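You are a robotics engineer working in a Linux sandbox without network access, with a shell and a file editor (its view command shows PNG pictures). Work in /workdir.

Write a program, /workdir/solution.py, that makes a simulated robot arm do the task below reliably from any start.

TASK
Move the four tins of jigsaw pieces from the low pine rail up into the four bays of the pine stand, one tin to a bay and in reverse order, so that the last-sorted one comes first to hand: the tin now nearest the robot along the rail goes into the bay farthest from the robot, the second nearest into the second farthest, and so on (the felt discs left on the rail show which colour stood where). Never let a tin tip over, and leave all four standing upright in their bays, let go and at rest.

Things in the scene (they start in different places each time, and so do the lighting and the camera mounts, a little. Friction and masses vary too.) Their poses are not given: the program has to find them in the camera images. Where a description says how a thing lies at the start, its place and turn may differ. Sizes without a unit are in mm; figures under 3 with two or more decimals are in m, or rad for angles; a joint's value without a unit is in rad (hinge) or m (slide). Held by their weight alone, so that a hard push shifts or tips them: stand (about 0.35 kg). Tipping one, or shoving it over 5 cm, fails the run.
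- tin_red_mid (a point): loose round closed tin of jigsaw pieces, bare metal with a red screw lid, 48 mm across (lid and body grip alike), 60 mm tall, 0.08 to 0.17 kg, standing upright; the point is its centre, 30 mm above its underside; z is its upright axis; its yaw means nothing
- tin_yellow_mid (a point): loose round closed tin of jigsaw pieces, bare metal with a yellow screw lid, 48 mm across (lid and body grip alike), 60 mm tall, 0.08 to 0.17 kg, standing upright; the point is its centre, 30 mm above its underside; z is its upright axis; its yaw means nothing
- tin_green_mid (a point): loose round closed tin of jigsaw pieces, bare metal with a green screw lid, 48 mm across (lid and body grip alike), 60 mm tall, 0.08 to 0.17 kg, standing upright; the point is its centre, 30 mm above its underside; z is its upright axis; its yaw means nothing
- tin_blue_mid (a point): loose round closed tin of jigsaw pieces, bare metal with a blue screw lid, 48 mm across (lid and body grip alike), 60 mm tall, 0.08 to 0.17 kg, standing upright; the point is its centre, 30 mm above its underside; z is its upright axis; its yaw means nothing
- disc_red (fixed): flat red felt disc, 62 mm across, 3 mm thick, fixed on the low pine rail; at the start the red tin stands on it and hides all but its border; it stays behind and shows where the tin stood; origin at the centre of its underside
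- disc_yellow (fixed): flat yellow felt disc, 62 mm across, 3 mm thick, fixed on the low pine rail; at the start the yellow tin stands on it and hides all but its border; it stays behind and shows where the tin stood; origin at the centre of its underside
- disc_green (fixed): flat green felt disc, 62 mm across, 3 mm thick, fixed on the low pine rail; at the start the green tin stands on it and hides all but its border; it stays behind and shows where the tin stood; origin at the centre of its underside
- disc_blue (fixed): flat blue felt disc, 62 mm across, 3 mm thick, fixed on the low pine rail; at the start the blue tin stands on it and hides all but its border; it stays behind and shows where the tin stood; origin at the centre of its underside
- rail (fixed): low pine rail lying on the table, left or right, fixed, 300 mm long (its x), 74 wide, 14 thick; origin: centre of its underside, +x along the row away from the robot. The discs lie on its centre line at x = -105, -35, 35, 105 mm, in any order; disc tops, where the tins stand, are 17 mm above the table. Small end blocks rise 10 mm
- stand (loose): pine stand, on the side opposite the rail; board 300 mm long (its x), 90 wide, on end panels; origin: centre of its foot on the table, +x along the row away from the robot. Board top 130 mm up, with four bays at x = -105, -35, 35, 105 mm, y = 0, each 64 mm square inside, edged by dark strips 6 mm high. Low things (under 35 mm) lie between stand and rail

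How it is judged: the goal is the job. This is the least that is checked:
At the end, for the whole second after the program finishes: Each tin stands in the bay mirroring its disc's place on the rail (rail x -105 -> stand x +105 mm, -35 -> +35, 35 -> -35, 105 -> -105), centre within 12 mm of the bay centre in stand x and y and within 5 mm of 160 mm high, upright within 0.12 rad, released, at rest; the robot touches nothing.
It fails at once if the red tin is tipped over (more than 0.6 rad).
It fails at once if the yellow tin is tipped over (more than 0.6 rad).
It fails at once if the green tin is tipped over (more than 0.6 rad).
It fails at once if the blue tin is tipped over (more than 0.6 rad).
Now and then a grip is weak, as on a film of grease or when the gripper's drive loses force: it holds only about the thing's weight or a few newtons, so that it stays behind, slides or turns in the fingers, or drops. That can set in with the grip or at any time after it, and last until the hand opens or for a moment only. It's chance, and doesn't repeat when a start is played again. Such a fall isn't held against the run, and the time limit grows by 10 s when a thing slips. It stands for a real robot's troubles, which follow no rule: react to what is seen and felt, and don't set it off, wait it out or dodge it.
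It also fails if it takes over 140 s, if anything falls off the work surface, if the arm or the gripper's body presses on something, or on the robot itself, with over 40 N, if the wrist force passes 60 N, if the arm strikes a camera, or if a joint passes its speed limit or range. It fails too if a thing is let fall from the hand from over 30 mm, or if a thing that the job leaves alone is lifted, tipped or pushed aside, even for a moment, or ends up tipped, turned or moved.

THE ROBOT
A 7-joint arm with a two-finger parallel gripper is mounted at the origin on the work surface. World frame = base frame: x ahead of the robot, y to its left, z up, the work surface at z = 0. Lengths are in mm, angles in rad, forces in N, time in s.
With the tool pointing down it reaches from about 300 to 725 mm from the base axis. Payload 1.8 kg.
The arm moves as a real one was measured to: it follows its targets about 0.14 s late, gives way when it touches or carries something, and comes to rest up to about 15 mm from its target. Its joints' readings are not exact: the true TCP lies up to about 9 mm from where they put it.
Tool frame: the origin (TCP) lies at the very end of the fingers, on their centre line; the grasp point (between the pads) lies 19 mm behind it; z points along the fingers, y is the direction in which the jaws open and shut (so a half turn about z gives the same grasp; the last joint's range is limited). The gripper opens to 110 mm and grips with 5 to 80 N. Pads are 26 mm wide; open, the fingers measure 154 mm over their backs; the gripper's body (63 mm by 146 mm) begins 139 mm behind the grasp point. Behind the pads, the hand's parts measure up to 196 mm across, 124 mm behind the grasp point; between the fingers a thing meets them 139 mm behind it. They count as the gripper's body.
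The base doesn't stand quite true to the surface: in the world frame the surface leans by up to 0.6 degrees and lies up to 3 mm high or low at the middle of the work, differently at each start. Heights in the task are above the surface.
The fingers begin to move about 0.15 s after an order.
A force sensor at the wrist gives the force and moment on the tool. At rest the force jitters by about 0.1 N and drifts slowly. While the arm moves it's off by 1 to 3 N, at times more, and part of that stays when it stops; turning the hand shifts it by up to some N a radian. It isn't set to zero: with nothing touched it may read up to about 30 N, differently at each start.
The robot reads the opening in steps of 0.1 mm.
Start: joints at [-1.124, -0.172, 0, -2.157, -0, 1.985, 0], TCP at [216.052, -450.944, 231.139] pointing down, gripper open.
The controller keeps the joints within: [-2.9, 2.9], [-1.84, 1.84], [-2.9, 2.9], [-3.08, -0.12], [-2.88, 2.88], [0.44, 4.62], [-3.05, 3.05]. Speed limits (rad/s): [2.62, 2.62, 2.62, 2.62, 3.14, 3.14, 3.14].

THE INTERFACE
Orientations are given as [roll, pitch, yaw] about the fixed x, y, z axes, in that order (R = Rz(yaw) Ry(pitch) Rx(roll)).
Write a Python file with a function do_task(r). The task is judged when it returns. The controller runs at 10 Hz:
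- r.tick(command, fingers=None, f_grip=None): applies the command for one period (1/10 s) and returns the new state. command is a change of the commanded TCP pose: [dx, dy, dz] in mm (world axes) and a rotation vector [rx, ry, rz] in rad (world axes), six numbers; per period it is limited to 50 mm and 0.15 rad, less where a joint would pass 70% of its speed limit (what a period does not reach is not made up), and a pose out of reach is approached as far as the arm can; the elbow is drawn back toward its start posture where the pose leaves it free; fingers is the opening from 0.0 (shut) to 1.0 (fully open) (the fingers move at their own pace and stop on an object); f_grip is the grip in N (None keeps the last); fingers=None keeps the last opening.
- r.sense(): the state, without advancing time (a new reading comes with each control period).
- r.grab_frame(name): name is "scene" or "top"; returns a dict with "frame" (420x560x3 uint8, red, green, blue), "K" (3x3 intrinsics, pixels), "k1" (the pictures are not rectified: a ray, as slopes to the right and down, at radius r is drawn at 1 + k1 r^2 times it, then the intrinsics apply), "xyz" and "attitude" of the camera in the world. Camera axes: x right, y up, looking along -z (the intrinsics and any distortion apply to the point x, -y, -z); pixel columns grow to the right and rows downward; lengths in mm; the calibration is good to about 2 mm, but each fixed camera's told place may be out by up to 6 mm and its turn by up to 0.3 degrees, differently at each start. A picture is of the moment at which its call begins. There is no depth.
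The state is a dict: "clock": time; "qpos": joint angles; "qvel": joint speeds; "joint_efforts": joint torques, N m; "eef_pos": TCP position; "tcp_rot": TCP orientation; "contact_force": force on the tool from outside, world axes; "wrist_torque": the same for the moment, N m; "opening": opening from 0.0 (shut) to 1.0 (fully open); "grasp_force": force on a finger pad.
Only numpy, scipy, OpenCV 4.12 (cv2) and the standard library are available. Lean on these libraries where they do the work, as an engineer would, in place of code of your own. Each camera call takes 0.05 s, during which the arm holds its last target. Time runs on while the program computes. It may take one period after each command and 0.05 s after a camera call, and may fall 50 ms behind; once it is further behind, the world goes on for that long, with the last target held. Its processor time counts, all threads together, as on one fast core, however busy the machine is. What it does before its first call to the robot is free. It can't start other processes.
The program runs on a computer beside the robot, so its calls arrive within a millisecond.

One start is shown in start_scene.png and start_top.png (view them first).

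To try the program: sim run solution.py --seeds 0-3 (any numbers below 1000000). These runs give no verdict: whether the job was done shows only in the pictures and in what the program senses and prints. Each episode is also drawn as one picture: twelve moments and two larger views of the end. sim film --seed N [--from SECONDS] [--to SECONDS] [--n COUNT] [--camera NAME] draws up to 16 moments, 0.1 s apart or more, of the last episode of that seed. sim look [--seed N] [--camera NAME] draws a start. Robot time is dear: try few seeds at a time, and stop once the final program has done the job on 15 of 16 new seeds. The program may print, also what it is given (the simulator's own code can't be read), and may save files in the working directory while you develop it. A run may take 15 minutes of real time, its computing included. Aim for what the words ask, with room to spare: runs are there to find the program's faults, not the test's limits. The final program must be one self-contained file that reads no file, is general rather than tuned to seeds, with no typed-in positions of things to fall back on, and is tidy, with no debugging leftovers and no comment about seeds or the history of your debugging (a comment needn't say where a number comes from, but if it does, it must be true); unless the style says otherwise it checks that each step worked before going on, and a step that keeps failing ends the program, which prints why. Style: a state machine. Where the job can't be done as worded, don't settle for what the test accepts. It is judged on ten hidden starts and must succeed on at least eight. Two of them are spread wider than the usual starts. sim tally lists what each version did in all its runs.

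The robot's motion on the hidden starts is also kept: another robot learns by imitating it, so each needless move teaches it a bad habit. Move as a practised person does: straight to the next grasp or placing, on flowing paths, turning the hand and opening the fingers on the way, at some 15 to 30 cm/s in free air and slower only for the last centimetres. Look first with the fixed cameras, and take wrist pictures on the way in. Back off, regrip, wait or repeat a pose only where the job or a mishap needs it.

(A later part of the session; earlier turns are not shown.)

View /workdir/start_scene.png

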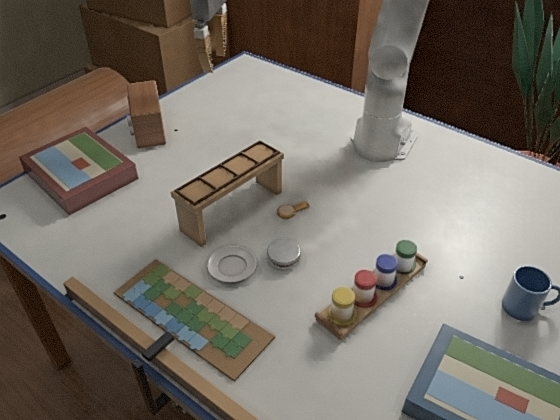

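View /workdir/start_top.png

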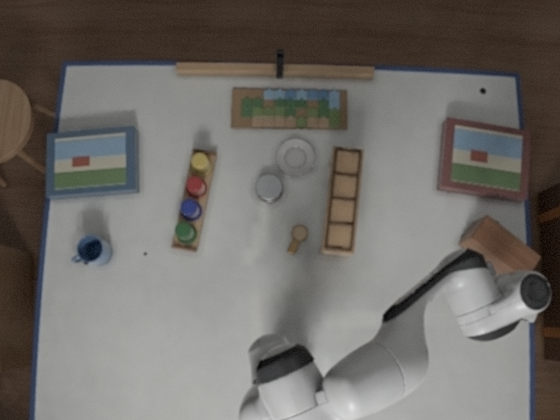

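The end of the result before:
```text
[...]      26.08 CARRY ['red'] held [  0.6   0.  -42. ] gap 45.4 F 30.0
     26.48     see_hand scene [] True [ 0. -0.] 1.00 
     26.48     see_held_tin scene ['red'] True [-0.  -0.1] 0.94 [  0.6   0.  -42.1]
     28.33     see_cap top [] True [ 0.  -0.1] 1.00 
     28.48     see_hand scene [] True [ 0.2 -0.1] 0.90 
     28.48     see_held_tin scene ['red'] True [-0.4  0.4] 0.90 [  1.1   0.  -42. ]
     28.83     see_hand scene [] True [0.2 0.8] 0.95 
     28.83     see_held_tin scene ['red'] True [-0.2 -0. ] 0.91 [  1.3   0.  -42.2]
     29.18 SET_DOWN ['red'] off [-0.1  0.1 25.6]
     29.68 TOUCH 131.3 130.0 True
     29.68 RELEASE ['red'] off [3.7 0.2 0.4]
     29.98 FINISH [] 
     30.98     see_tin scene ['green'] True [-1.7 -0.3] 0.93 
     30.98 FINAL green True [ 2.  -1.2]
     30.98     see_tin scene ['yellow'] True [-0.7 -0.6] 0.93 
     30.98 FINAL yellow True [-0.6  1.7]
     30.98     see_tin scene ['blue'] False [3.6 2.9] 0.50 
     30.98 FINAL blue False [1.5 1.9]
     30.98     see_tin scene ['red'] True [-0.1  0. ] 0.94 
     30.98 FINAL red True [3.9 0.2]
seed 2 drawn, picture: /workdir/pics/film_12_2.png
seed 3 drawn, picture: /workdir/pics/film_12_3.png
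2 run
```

View /workdir/pics/film_12_3.png

```bash
cd /workdir; cat > tk.py <<'E'
import pickle,sys,numpy as np
from scipy.spatial.transform import Rotation as Rot
np.set_printoptions(precision=1,suppress=True,linewidth=220,floatmode='fixed',sign=' ')
L=pickle.load(open(sys.argv[1],'rb'))
for c,f,s,sp,tr in L['ticks']:
    if float(sys.argv[2])<=s['clock']<=float(sys.argv[3]): print('%.2f'%s['clock'],'sp',sp,'pos',s['eef_pos'],'trim',tr,'tilt',Rot.from_euler('xyz',s['tcp_rot']).as_matrix()[:2,2]*100,'F',s['contact_force'],'%.0f %.1f %.1f'%(f*110,s['opening']*110,s['grasp_force']))
E
python3 tk.py data/r_1799213444209542486.pkl 23.5 31;  python3 tk.py data/r_1799213435735567235.pkl 12.5 16
```

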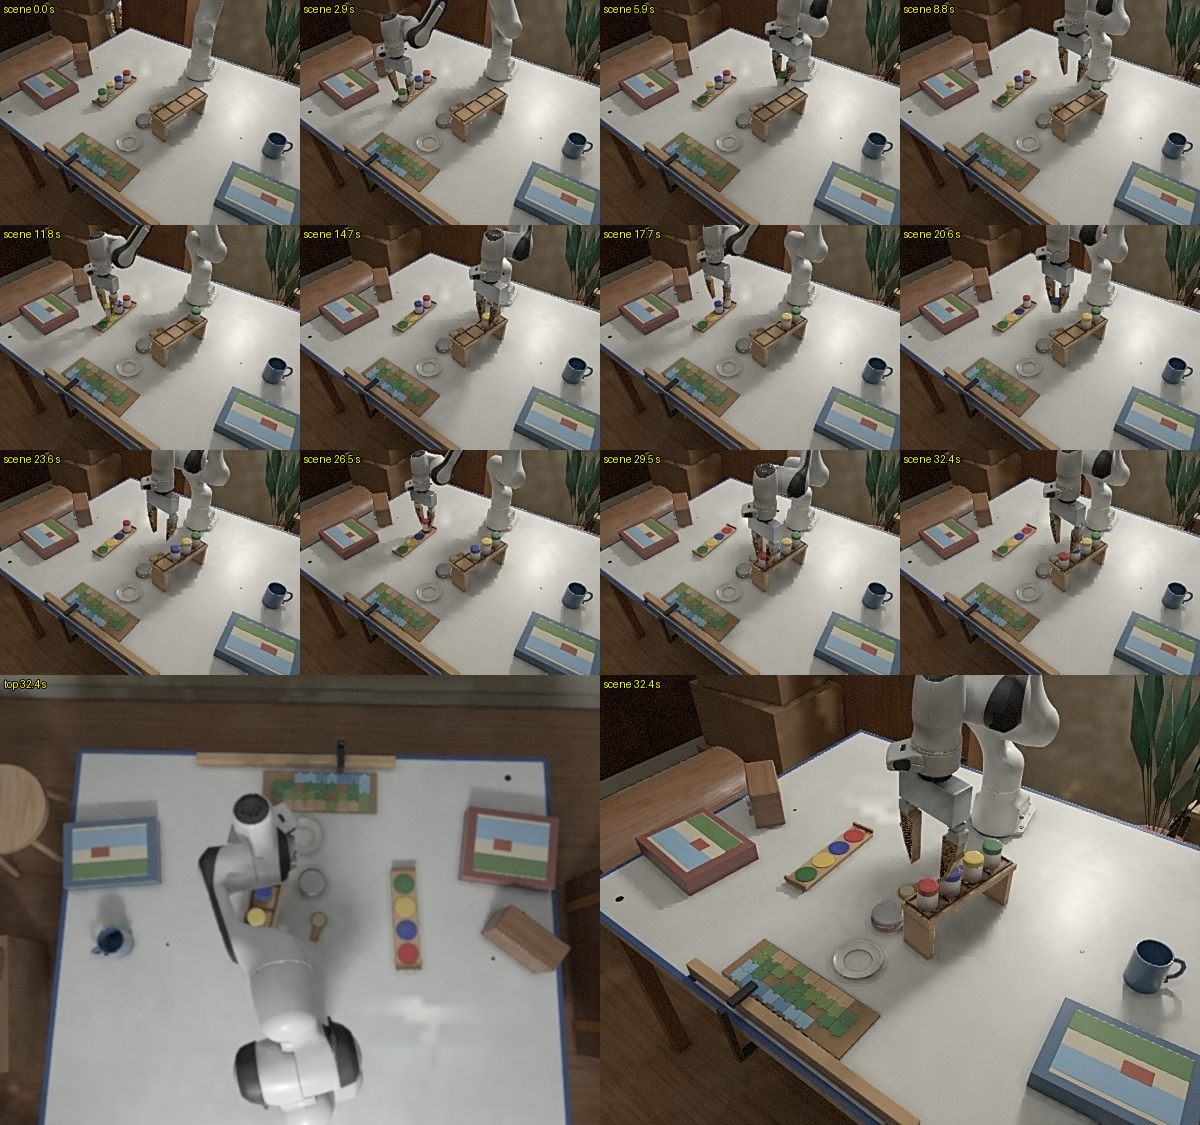

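```text
23.53 sp [ 565.9 -182.4  198.3] pos [ 587.4 -221.1  201.8] trim [-5.9  1.0  4.0] tilt [ 0.9  2.4] F [ 0.6 -2.9 -6.5] 82 82.0 0.0
23.63 sp [ 556.5 -156.6  195.0] pos [ 579.4 -194.2  199.8] trim [-5.9  1.0  3.6] tilt [ 0.1  2.5] F [ 0.6 -2.6 -5.6] 82 82.0 0.0
23.73 sp [ 547.1 -130.9  190.9] pos [ 571.0 -164.8  196.3] trim [-5.9  1.0  3.6] tilt [-0.5  2.3] F [ 1.6 -0.9 -4.5] 82 82.0 0.0
23.83 sp [ 537.7 -105.2  186.2] pos [ 561.4 -135.5  192.1] trim [-5.9  1.0  3.8] tilt [-0.8  2.0] F [ 0.1 -2.4 -5.7] 82 82.0 0.0
23.93 sp [528.4 -79.6 180.9] pos [ 550.9 -107.6  187.5] trim [-5.9  1.0  4.1] tilt [-1.0  1.8] F [-1.8 -3.1 -7.6] 82 82.0 0.0
24.03 sp [519.1 -54.1 175.1] pos [540.0 -81.0 182.6] trim [-5.9  1.0  4.5] tilt [-1.1  1.5] F [-0.4 -2.9 -7.7] 82 82.0 0.0
24.13 sp [509.9 -28.6 168.9] pos [529.0 -55.4 177.3] trim [-5.9  1.0  4.8] tilt [-1.3  1.3] F [ 1.3 -1.5 -5.2] 82 82.0 0.0
24.23 sp [500.7  -3.3 162.3] pos [518.2 -30.7 171.5] trim [-5.9  1.0  5.1] tilt [-1.4  0.8] F [-0.6 -2.4 -5.3] 82 82.0 0.0
24.33 sp [ 491.5   22.0  155.3] pos [507.9  -6.3 165.2] trim [-5.9  1.0  5.3] tilt [-1.4  0.3] F [-1.3 -2.3 -5.3] 82 82.0 0.0
24.43 sp [ 482.4   47.1  147.8] pos [ 498.1   18.1  158.4] trim [-5.9  1.0  5.5] tilt [-1.3 -0.2] F [-0.4 -2.3 -7.2] 82 82.0 0.0
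24.53 sp [ 473.3   72.1  139.9] pos [ 488.4   42.5  151.0] trim [-5.9  1.0  5.7] tilt [-1.1 -0.8] F [-0.4 -2.7 -5.1] 82 82.0 0.0
24.68 sp [ 464.3   97.0  131.3] pos [ 474.8   74.3  140.6] trim [-5.9  1.0  5.9] tilt [-0.9 -1.6] F [-0.2 -1.6 -7.8] 82 82.0 0.0
24.78 sp [ 455.4  121.6  121.8] pos [ 467.5   92.4  134.2] trim [-5.9  1.0  6.0] tilt [-0.6 -1.7] F [ 0.9 -1.4 -6.8] 82 82.0 0.0
24.93 sp [ 447.4  143.8  111.8] pos [ 456.3  120.3  123.6] trim [-5.9  1.0  6.2] tilt [-0.2 -1.6] F [-0.5 -0.3 -7.2] 82 82.0 0.0
25.03 sp [ 441.5  159.8  102.7] pos [ 449.3  137.1  117.3] trim [-5.9  1.0  6.2] tilt [ 0.2 -1.5] F [-0.7 -0.3 -7.4] 82 82.0 0.0
25.18 sp [ 438.2  169.3   94.5] pos [ 439.0  157.3  108.8] trim [-5.9  1.0  6.2] tilt [ 0.7 -1.5] F [ 0.5  0.1 -7.2] 82 82.0 0.0
25.28 sp [ 437.3  171.6   87.3] pos [ 434.9  164.8  104.2] trim [-5.5  1.0  5.6] tilt [ 1.1 -1.4] F [-0.7 -0.8 -6.7] 82 82.0 0.0
25.38 sp [ 437.3  171.7   75.5] pos [ 433.0  168.5   98.5] trim [-4.6  0.6  5.2] tilt [ 1.4 -1.1] F [-1.1 -1.6 -6.3] 82 82.0 0.0
25.48 sp [ 437.3  171.8   58.9] pos [ 433.1  169.9   89.8] trim [-3.2  1.1  4.9] tilt [ 1.6 -0.6] F [-1.5 -1.7 -5.2] 82 82.0 0.0
25.58 sp [ 437.4  171.8   47.2] pos [ 434.0  170.5   77.0] trim [-1.9  1.6  4.9] tilt [ 1.5  0.1] F [-0.2 -1.6 -5.5] 82 82.0 0.0
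25.68 sp [ 437.4  171.8   41.6] pos [ 434.2  171.1   62.8] trim [-0.9  1.9  4.9] tilt [ 0.8  0.8] F [-0.1 -1.4 -5.7] 82 82.0 0.0
25.78 sp [ 437.6  171.8   39.1] pos [ 433.9  171.7   50.8] trim [-0.0  2.2  4.3] tilt [-0.0  1.3] F [ 0.2 -1.3 -7.3] 82 82.0 0.0
25.88 sp [ 437.6  171.8   39.1] pos [ 433.2  171.7   42.9] trim [ 1.0  2.2  3.1] tilt [-0.6  1.3] F [ 0.7 -1.6 -7.7] 56 82.0 0.0
25.98 sp [ 437.6  171.8   39.1] pos [ 432.8  171.7   39.4] trim [ 1.0  2.2  3.1] tilt [-0.9  1.2] F [-0.1 -1.7 -7.3] 56 73.0 0.0
26.08 sp [ 437.6  171.8   39.1] pos [ 432.8  172.1   39.1] trim [ 1.0  2.2  3.1] tilt [-0.8  1.2] F [-0.3 -1.7 -6.3] 0 58.1 0.0
26.18 sp [ 437.6  171.8   39.1] pos [ 433.4  172.7   39.7] trim [ 1.0  2.2  3.1] tilt [-0.7  1.2] F [-0.5 -0.3 -6.9] 0 47.2 1.7
26.28 sp [ 437.6  171.8   39.1] pos [ 433.7  173.0   39.9] trim [ 1.0  2.2  3.1] tilt [-0.7  1.2] F [-0.3 -1.4 -7.6] 0 45.4 30.0
26.38 sp [ 437.6  171.8   42.2] pos [ 433.7  172.9   39.9] trim [ 1.0  2.2  3.1] tilt [-0.7  1.2] F [-0.4 -1.8 -7.6] 0 45.0 30.5
26.48 sp [ 437.6  171.8   51.4] pos [ 434.5  173.2   40.4] trim [ 2.2  1.8  2.9] tilt [-0.5  1.2] F [-0.2 -1.7 -7.7] 0 46.1 12.4
26.58 sp [ 437.6  171.8   66.4] pos [ 436.6  173.9   43.0] trim [ 3.1  1.4  2.8] tilt [-0.5  1.2] F [-0.3 -2.1 -9.2] 0 46.1 12.3
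26.68 sp [ 437.5  171.8   79.1] pos [ 438.7  174.3   50.1] trim [ 3.4  0.8  2.9] tilt [-0.9  1.0] F [ 0.0 -0.9 -8.7] 0 46.1 12.3
26.83 sp [ 437.7  171.4   85.8] pos [ 442.9  174.5   66.7] trim [ 3.0  0.1  2.9] tilt [-0.5  0.7] F [ 0.2 -1.4 -7.1] 0 46.1 12.3
26.93 sp [ 440.5  165.7   92.1] pos [ 443.9  173.6   76.1] trim [ 1.4 -0.7  4.5] tilt [-0.1  0.6] F [-1.1 -0.8 -8.3] 0 46.1 12.3
27.03 sp [ 446.2  154.2  100.0] pos [ 444.1  169.8   83.9] trim [ 0.0 -1.1  5.2] tilt [-0.0  0.4] F [-1.1  0.0 -7.8] 0 46.1 12.3
27.13 sp [ 454.5  137.1  109.5] pos [ 445.9  161.4   91.7] trim [-0.2 -1.1  5.6] tilt [-0.1  0.2] F [-0.6  0.1 -8.7] 0 46.1 12.3
27.23 sp [ 465.2  115.3  120.1] pos [ 451.1  148.0  100.6] trim [-0.2 -1.1  5.7] tilt [-0.0  0.2] F [ 0.1 -1.5 -9.7] 0 46.1 12.3
27.33 sp [ 476.3   92.6  130.3] pos [ 459.9  129.7  111.0] trim [-0.2 -1.1  5.8] tilt [ 0.1  0.2] F [-1.6 -0.2 -8.0] 0 46.1 12.3
27.43 sp [ 487.5   69.7  139.8] pos [ 471.3  107.2  122.0] trim [-0.2 -1.1  5.9] tilt [ 0.3  0.3] F [-3.1 -0.8 -7.2] 0 46.1 12.3
27.53 sp [ 498.8   46.6  149.0] pos [ 482.9   82.6  133.2] trim [-0.2 -1.1  5.9] tilt [ 0.6  0.3] F [-0.7 -1.2 -7.9] 0 46.1 12.3
27.63 sp [ 510.2   23.3  157.8] pos [ 493.2   57.9  144.9] trim [-0.2 -1.1  5.9] tilt [ 1.0  0.4] F [-0.2 -2.7 -9.6] 0 46.1 12.3
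27.73 sp [521.6  -0.1 166.2] pos [ 502.4   34.1  156.7] trim [-0.2 -1.1  5.8] tilt [ 1.4  0.4] F [-0.1  0.9 -7.1] 0 46.1 12.3
27.83 sp [533.1 -23.6 174.3] pos [ 511.8   11.3  167.5] trim [-0.2 -1.1  5.5] tilt [ 1.6  0.5] F [-2.1 -2.4 -7.6] 0 46.1 12.3
27.93 sp [544.6 -47.3 182.0] pos [521.8 -11.3 176.7] trim [-0.2 -1.1  4.9] tilt [ 1.7  0.4] F [-1.7 -1.3 -7.9] 0 46.1 12.3
28.03 sp [556.2 -71.0 189.4] pos [532.6 -34.4 184.2] trim [-0.2 -1.1  4.2] tilt [ 1.7  0.2] F [ 0.4 -2.5 -7.3] 0 46.1 12.3
28.13 sp [567.8 -94.7 196.3] pos [543.8 -58.3 190.6] trim [-0.2 -1.1  3.5] tilt [ 1.4 -0.2] F [-0.9 -3.4 -7.7] 0 46.1 12.3
28.23 sp [ 579.5 -118.5  202.7] pos [555.1 -82.9 196.3] trim [-0.2 -1.1  2.8] tilt [ 1.1 -0.8] F [ 1.8 -2.0 -6.7] 0 46.1 12.3
28.33 sp [ 591.2 -142.5  208.6] pos [ 566.3 -108.2  201.6] trim [-0.2 -1.1  2.2] tilt [ 0.7 -1.5] F [-0.0 -2.9 -6.5] 0 46.1 12.3
28.43 sp [ 603.0 -166.5  213.8] pos [ 577.2 -133.7  206.8] trim [-0.2 -1.1  1.7] tilt [ 0.2 -2.2] F [ 0.7 -1.4 -7.0] 0 46.1 12.3
28.53 sp [ 614.9 -190.7  218.1] pos [ 588.2 -158.0  211.7] trim [-0.2 -1.1  1.3] tilt [-0.1 -2.4] F [ 0.8  0.4 -7.0] 0 46.1 12.3
28.63 sp [ 626.8 -215.0  221.2] pos [ 599.3 -181.7  216.1] trim [-0.2 -1.1  1.0] tilt [-0.4 -2.2] F [ 1.3 -1.2 -8.1] 0 46.1 12.3
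28.73 sp [ 638.8 -239.4  222.3] pos [ 610.6 -205.3  219.6] trim [-0.2 -1.1  0.8] tilt [-0.5 -1.9] F [ 1.7 -1.5 -6.8] 0 46.1 12.3
28.88 sp [ 649.2 -260.4  220.5] pos [ 626.1 -237.7  220.8] trim [-0.2 -1.1  0.6] tilt [-0.7 -1.6] F [-0.1 -0.8 -8.1] 0 46.1 12.3
29.03 sp [ 656.7 -275.4  215.4] pos [ 637.7 -260.5  217.1] trim [-0.2 -1.1  1.0] tilt [-1.1 -1.4] F [ 0.0 -2.4 -7.5] 0 46.1 12.3
29.13 sp [ 660.8 -283.4  207.7] pos [ 644.3 -271.9  213.1] trim [-0.0 -1.1  1.9] tilt [-1.3 -1.4] F [ 0.9 -1.9 -7.2] 0 46.1 12.3
29.23 sp [ 662.0 -285.8  197.3] pos [ 650.5 -281.4  207.0] trim [ 0.1 -1.0  2.6] tilt [-1.3 -1.4] F [ 1.0 -3.3 -4.9] 0 46.1 12.3
29.38 sp [ 662.0 -285.8  182.0] pos [ 654.0 -287.8  194.1] trim [ 1.3 -0.4  2.9] tilt [-1.9 -1.0] F [ 0.6 -2.7 -6.7] 0 46.1 12.3
29.48 sp [ 662.1 -285.9  169.4] pos [ 656.4 -288.1  184.5] trim [ 3.7  0.4  3.1] tilt [-2.0 -0.7] F [ 0.8 -2.2 -6.9] 0 46.1 12.3
29.58 sp [ 662.1 -285.9  162.9] pos [ 660.7 -287.4  174.7] trim [ 5.4  1.1  3.2] tilt [-1.7 -0.6] F [ 0.3 -2.3 -7.4] 0 46.1 12.3
29.68 sp [ 662.2 -285.9  159.4] pos [ 664.3 -286.3  165.5] trim [ 5.8  1.5  3.4] tilt [-1.5 -0.5] F [-0.6 -1.0 -7.7] 0 46.1 12.3
29.78 sp [ 662.3 -285.9  155.9] pos [ 666.4 -285.4  159.0] trim [ 5.1  1.7  3.4] tilt [-1.2 -0.2] F [-0.2 -1.2 -8.2] 0 46.1 12.3
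29.88 sp [ 662.3 -285.9  152.4] pos [ 666.9 -285.0  155.1] trim [ 3.8  1.5  3.4] tilt [-1.0 -0.0] F [-0.7 -1.9 -7.8] 0 46.1 12.3
29.98 sp [ 662.4 -285.9  148.9] pos [ 667.0 -285.6  151.9] trim [ 2.4  1.2  3.4] tilt [-0.8  0.2] F [-0.9 -1.9 -6.1] 0 46.1 12.3
30.08 sp [ 662.4 -286.0  145.4] pos [ 667.4 -286.2  150.3] trim [ 1.1  1.1  3.4] tilt [-0.4  0.3] F [-1.1 -1.0 -5.2] 0 44.9 30.0
30.18 sp [ 662.4 -286.0  141.9] pos [ 667.4 -286.2  150.2] trim [-0.5  1.2  3.4] tilt [-0.0  0.5] F [-1.5 -0.1 -1.2] 0 44.9 30.0
30.28 sp [ 662.4 -286.0  148.2] pos [ 667.4 -286.2  150.3] trim [-2.0  1.3  3.4] tilt [ 0.4  0.5] F [-0.4 -0.9 -3.3] 82 44.9 30.0
30.38 sp [ 662.4 -286.0  148.2] pos [ 667.2 -286.2  150.2] trim [-2.0  1.3  3.4] tilt [ 0.7  0.7] F [-0.1 -1.8 -6.3] 82 54.0 0.0
30.48 sp [ 662.4 -286.0  148.2] pos [ 666.4 -285.9  148.4] trim [-2.0  1.3  3.4] tilt [ 0.7  0.9] F [-0.5 -2.0 -6.0] 82 77.7 0.0
30.58 sp [ 662.4 -286.0  150.7] pos [ 665.7 -285.3  146.6] trim [-2.0  1.3  3.4] tilt [ 0.6  1.2] F [ 0.4 -1.6 -7.1] 82 81.5 0.0
30.68 sp [ 662.4 -286.0  158.2] pos [ 665.9 -284.8  146.8] trim [-3.0  1.1  3.8] tilt [ 0.7  1.4] F [-0.6 -1.7 -6.7] 82 82.0 0.0
30.78 sp [ 662.4 -286.0  170.7] pos [ 666.7 -284.6  150.3] trim [-4.0  0.7  4.2] tilt [ 1.2  1.4] F [-0.1 -2.0 -7.6] 82 82.0 0.0
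30.88 sp [ 662.4 -286.0  188.2] pos [ 665.5 -284.0  158.7] trim [-5.3  0.3  4.3] tilt [ 1.3  1.4] F [ 0.1 -2.1 -8.9] 82 82.0 0.0
30.98 sp [ 662.4 -286.0  205.7] pos [ 662.7 -283.1  173.3] trim [-6.3 -0.3  4.3] tilt [ 1.1  1.4] F [-0.9 -2.8 -7.4] 82 82.0 0.0
12.53 sp [ 436.2 -133.8  172.3] pos [ 454.3 -171.3  155.7] trim [-1.8 -2.9  3.2] tilt [-0.2  2.1] F [ 2.1 -1.7  0.0] 0 45.4 30.0
12.63 sp [ 432.0 -107.5  181.3] pos [ 449.0 -144.4  166.3] trim [-1.8 -2.9  3.2] tilt [-0.4  1.8] F [ 3.0 -0.4 -0.5] 0 45.4 30.0
12.73 sp [427.8 -80.9 189.5] pos [ 443.3 -119.0  175.7] trim [-1.8 -2.9  3.2] tilt [-0.7  1.2] F [ 3.0  1.5 -1.5] 0 45.4 30.0
12.83 sp [423.6 -54.2 197.1] pos [437.7 -94.6 184.2] trim [-1.8 -2.9  3.1] tilt [-1.0  0.3] F [ 1.4 -1.2 -1.7] 0 45.4 30.0
12.93 sp [419.4 -27.3 203.8] pos [432.8 -68.7 191.9] trim [-1.8 -2.9  3.1] tilt [-1.0 -0.1] F [ 3.3  1.7 -1.6] 0 45.4 30.0
13.03 sp [415.2  -0.2 209.8] pos [428.2 -41.7 199.0] trim [-1.8 -2.9  3.1] tilt [-1.0 -0.2] F [ 2.8 -0.4 -0.0] 0 45.4 30.0
13.13 sp [ 410.8   27.1  214.6] pos [423.6 -14.2 205.3] trim [-1.8 -2.9  3.1] tilt [-0.9 -0.3] F [ 2.1  0.0  0.2] 0 45.4 30.0
13.23 sp [ 406.5   54.6  218.1] pos [ 419.1   13.5  210.7] trim [-1.8 -2.9  3.1] tilt [-0.8 -0.3] F [ 0.5 -1.4 -1.1] 0 45.4 30.0
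13.33 sp [ 402.1   82.3  219.4] pos [ 414.6   41.3  214.9] trim [-1.8 -2.9  3.2] tilt [-0.6 -0.4] F [ 0.9 -1.2  1.4] 0 45.4 30.0
13.48 sp [ 398.1  107.4  217.5] pos [ 408.2   77.5  217.8] trim [-1.8 -2.9  3.4] tilt [-0.3 -0.6] F [ 3.0  0.4 -0.9] 0 45.4 30.0
13.63 sp [ 395.1  125.5  211.7] pos [ 402.3  102.3  216.4] trim [-1.9 -2.9  3.8] tilt [-0.4 -0.7] F [ 2.0 -0.2 -1.4] 0 45.4 30.0
13.73 sp [ 393.4  135.5  203.2] pos [ 397.8  114.6  213.7] trim [-1.9 -2.9  4.2] tilt [-0.7 -0.8] F [ 1.9 -0.7 -0.9] 0 45.4 30.0
13.83 sp [ 392.7  139.1  192.0] pos [ 394.8  124.6  208.8] trim [-1.9 -2.9  4.4] tilt [-0.3 -0.8] F [ 2.6  0.5 -0.3] 0 45.4 30.0
13.98 sp [ 392.7  139.3  175.9] pos [ 391.5  131.2  197.6] trim [-1.9 -2.4  4.4] tilt [ 0.3 -0.9] F [ 0.6  1.0 -0.2] 0 45.4 30.0
14.08 sp [ 392.6  139.4  162.7] pos [ 391.2  131.9  187.3] trim [-1.5 -0.3  4.3] tilt [ 0.8 -0.9] F [ 0.0  0.3  0.0] 0 45.4 30.0
14.18 sp [ 392.6  139.4  156.0] pos [ 391.0  132.6  174.7] trim [-1.0  1.9  4.3] tilt [ 0.9 -0.7] F [ 1.6 -0.1 -1.6] 0 45.4 30.0
14.28 sp [ 392.7  139.4  152.5] pos [ 390.0  134.3  163.4] trim [-0.5  3.9  4.1] tilt [ 0.5 -0.4] F [ 2.4  0.4 -1.8] 0 45.4 30.0
14.38 sp [ 392.7  139.4  149.0] pos [ 389.6  137.0  156.0] trim [ 0.2  5.4  4.1] tilt [-0.1 -0.1] F [ 1.8  0.3 -1.2] 0 45.4 30.0
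14.48 sp [ 392.8  139.5  145.5] pos [ 390.4  140.0  152.0] trim [ 1.1  6.1  4.1] tilt [-0.3  0.4] F [ 2.2  0.3 -1.9] 0 45.4 30.0
14.58 sp [ 392.8  139.5  142.0] pos [ 391.4  142.4  149.4] trim [ 1.8  6.0  4.1] tilt [-0.3  0.8] F [ 2.1 -0.3 -1.0] 0 45.4 30.0
14.68 sp [ 392.8  139.5  138.5] pos [ 392.4  144.0  147.0] trim [ 2.2  5.1  4.1] tilt [-0.3  1.3] F [ 1.7 -0.0 -1.0] 0 45.4 30.0
14.78 sp [ 392.8  139.5  135.0] pos [ 393.3  144.4  146.1] trim [ 2.3  3.8  4.1] tilt [-0.2  1.6] F [ 0.6 -0.3  3.5] 0 45.4 30.0
14.88 sp [ 392.8  139.5  144.1] pos [ 393.6  144.2  146.2] trim [ 2.2  2.3  4.1] tilt [-0.1  1.7] F [ 1.5  0.1 -0.9] 82 45.4 30.0
14.98 sp [ 392.8  139.5  144.1] pos [ 393.9  143.2  146.5] trim [ 2.2  2.3  4.1] tilt [-0.0  1.6] F [ 2.0  0.0  0.3] 82 54.5 0.0
15.08 sp [ 392.8  139.5  144.1] pos [ 394.2  142.4  146.8] trim [ 2.2  2.3  4.1] tilt [ 0.0  1.5] F [ 1.5 -0.3 -0.0] 82 77.8 0.0
15.18 sp [ 392.8  139.5  147.2] pos [ 394.4  142.2  147.1] trim [ 2.2  2.3  4.1] tilt [ 0.1  1.6] F [ 2.0  0.1  0.3] 82 81.5 0.0
15.28 sp [ 392.8  139.5  156.7] pos [ 394.6  142.2  147.5] trim [ 1.7  1.5  3.3] tilt [ 0.1  1.6] F [ 1.6 -0.2 -0.3] 82 82.0 0.0
15.38 sp [ 392.8  139.5  171.8] pos [ 394.5  142.1  149.7] trim [ 1.2  0.7  3.0] tilt [-0.1  1.4] F [ 2.4  0.4 -1.0] 82 82.0 0.0
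15.48 sp [ 392.8  139.4  183.6] pos [ 394.4  141.9  157.3] trim [ 0.6 -0.1  3.0] tilt [-0.7  1.2] F [ 2.4  0.2 -0.6] 82 82.0 0.0
15.58 sp [ 392.7  135.4  190.9] pos [ 395.4  141.5  169.0] trim [ 0.1 -0.9  3.0] tilt [-0.8  1.0] F [ 1.8  1.2 -0.6] 82 82.0 0.0
15.68 sp [ 392.7  123.9  196.3] pos [ 396.4  138.5  180.6] trim [-0.6 -1.4  3.4] tilt [-0.4  0.8] F [ 2.9  1.3  0.3] 82 82.0 0.0
15.78 sp [ 392.5  104.9  198.8] pos [ 396.8  129.6  189.3] trim [-0.8 -1.4  4.1] tilt [-0.0  0.3] F [ 2.4  1.2 -0.1] 82 82.0 0.0
15.88 sp [ 392.4   79.6  198.4] pos [ 397.3  114.6  195.6] trim [-0.8 -1.4  4.9] tilt [ 0.1 -0.1] F [ 1.9  0.8 -0.3] 82 82.0 0.0
15.98 sp [ 392.2   52.2  195.9] pos [ 399.0   94.2  199.5] trim [-0.8 -1.4  5.3] tilt [ 0.2 -0.2] F [ 3.3 -0.8 -0.0] 82 82.0 0.0
```

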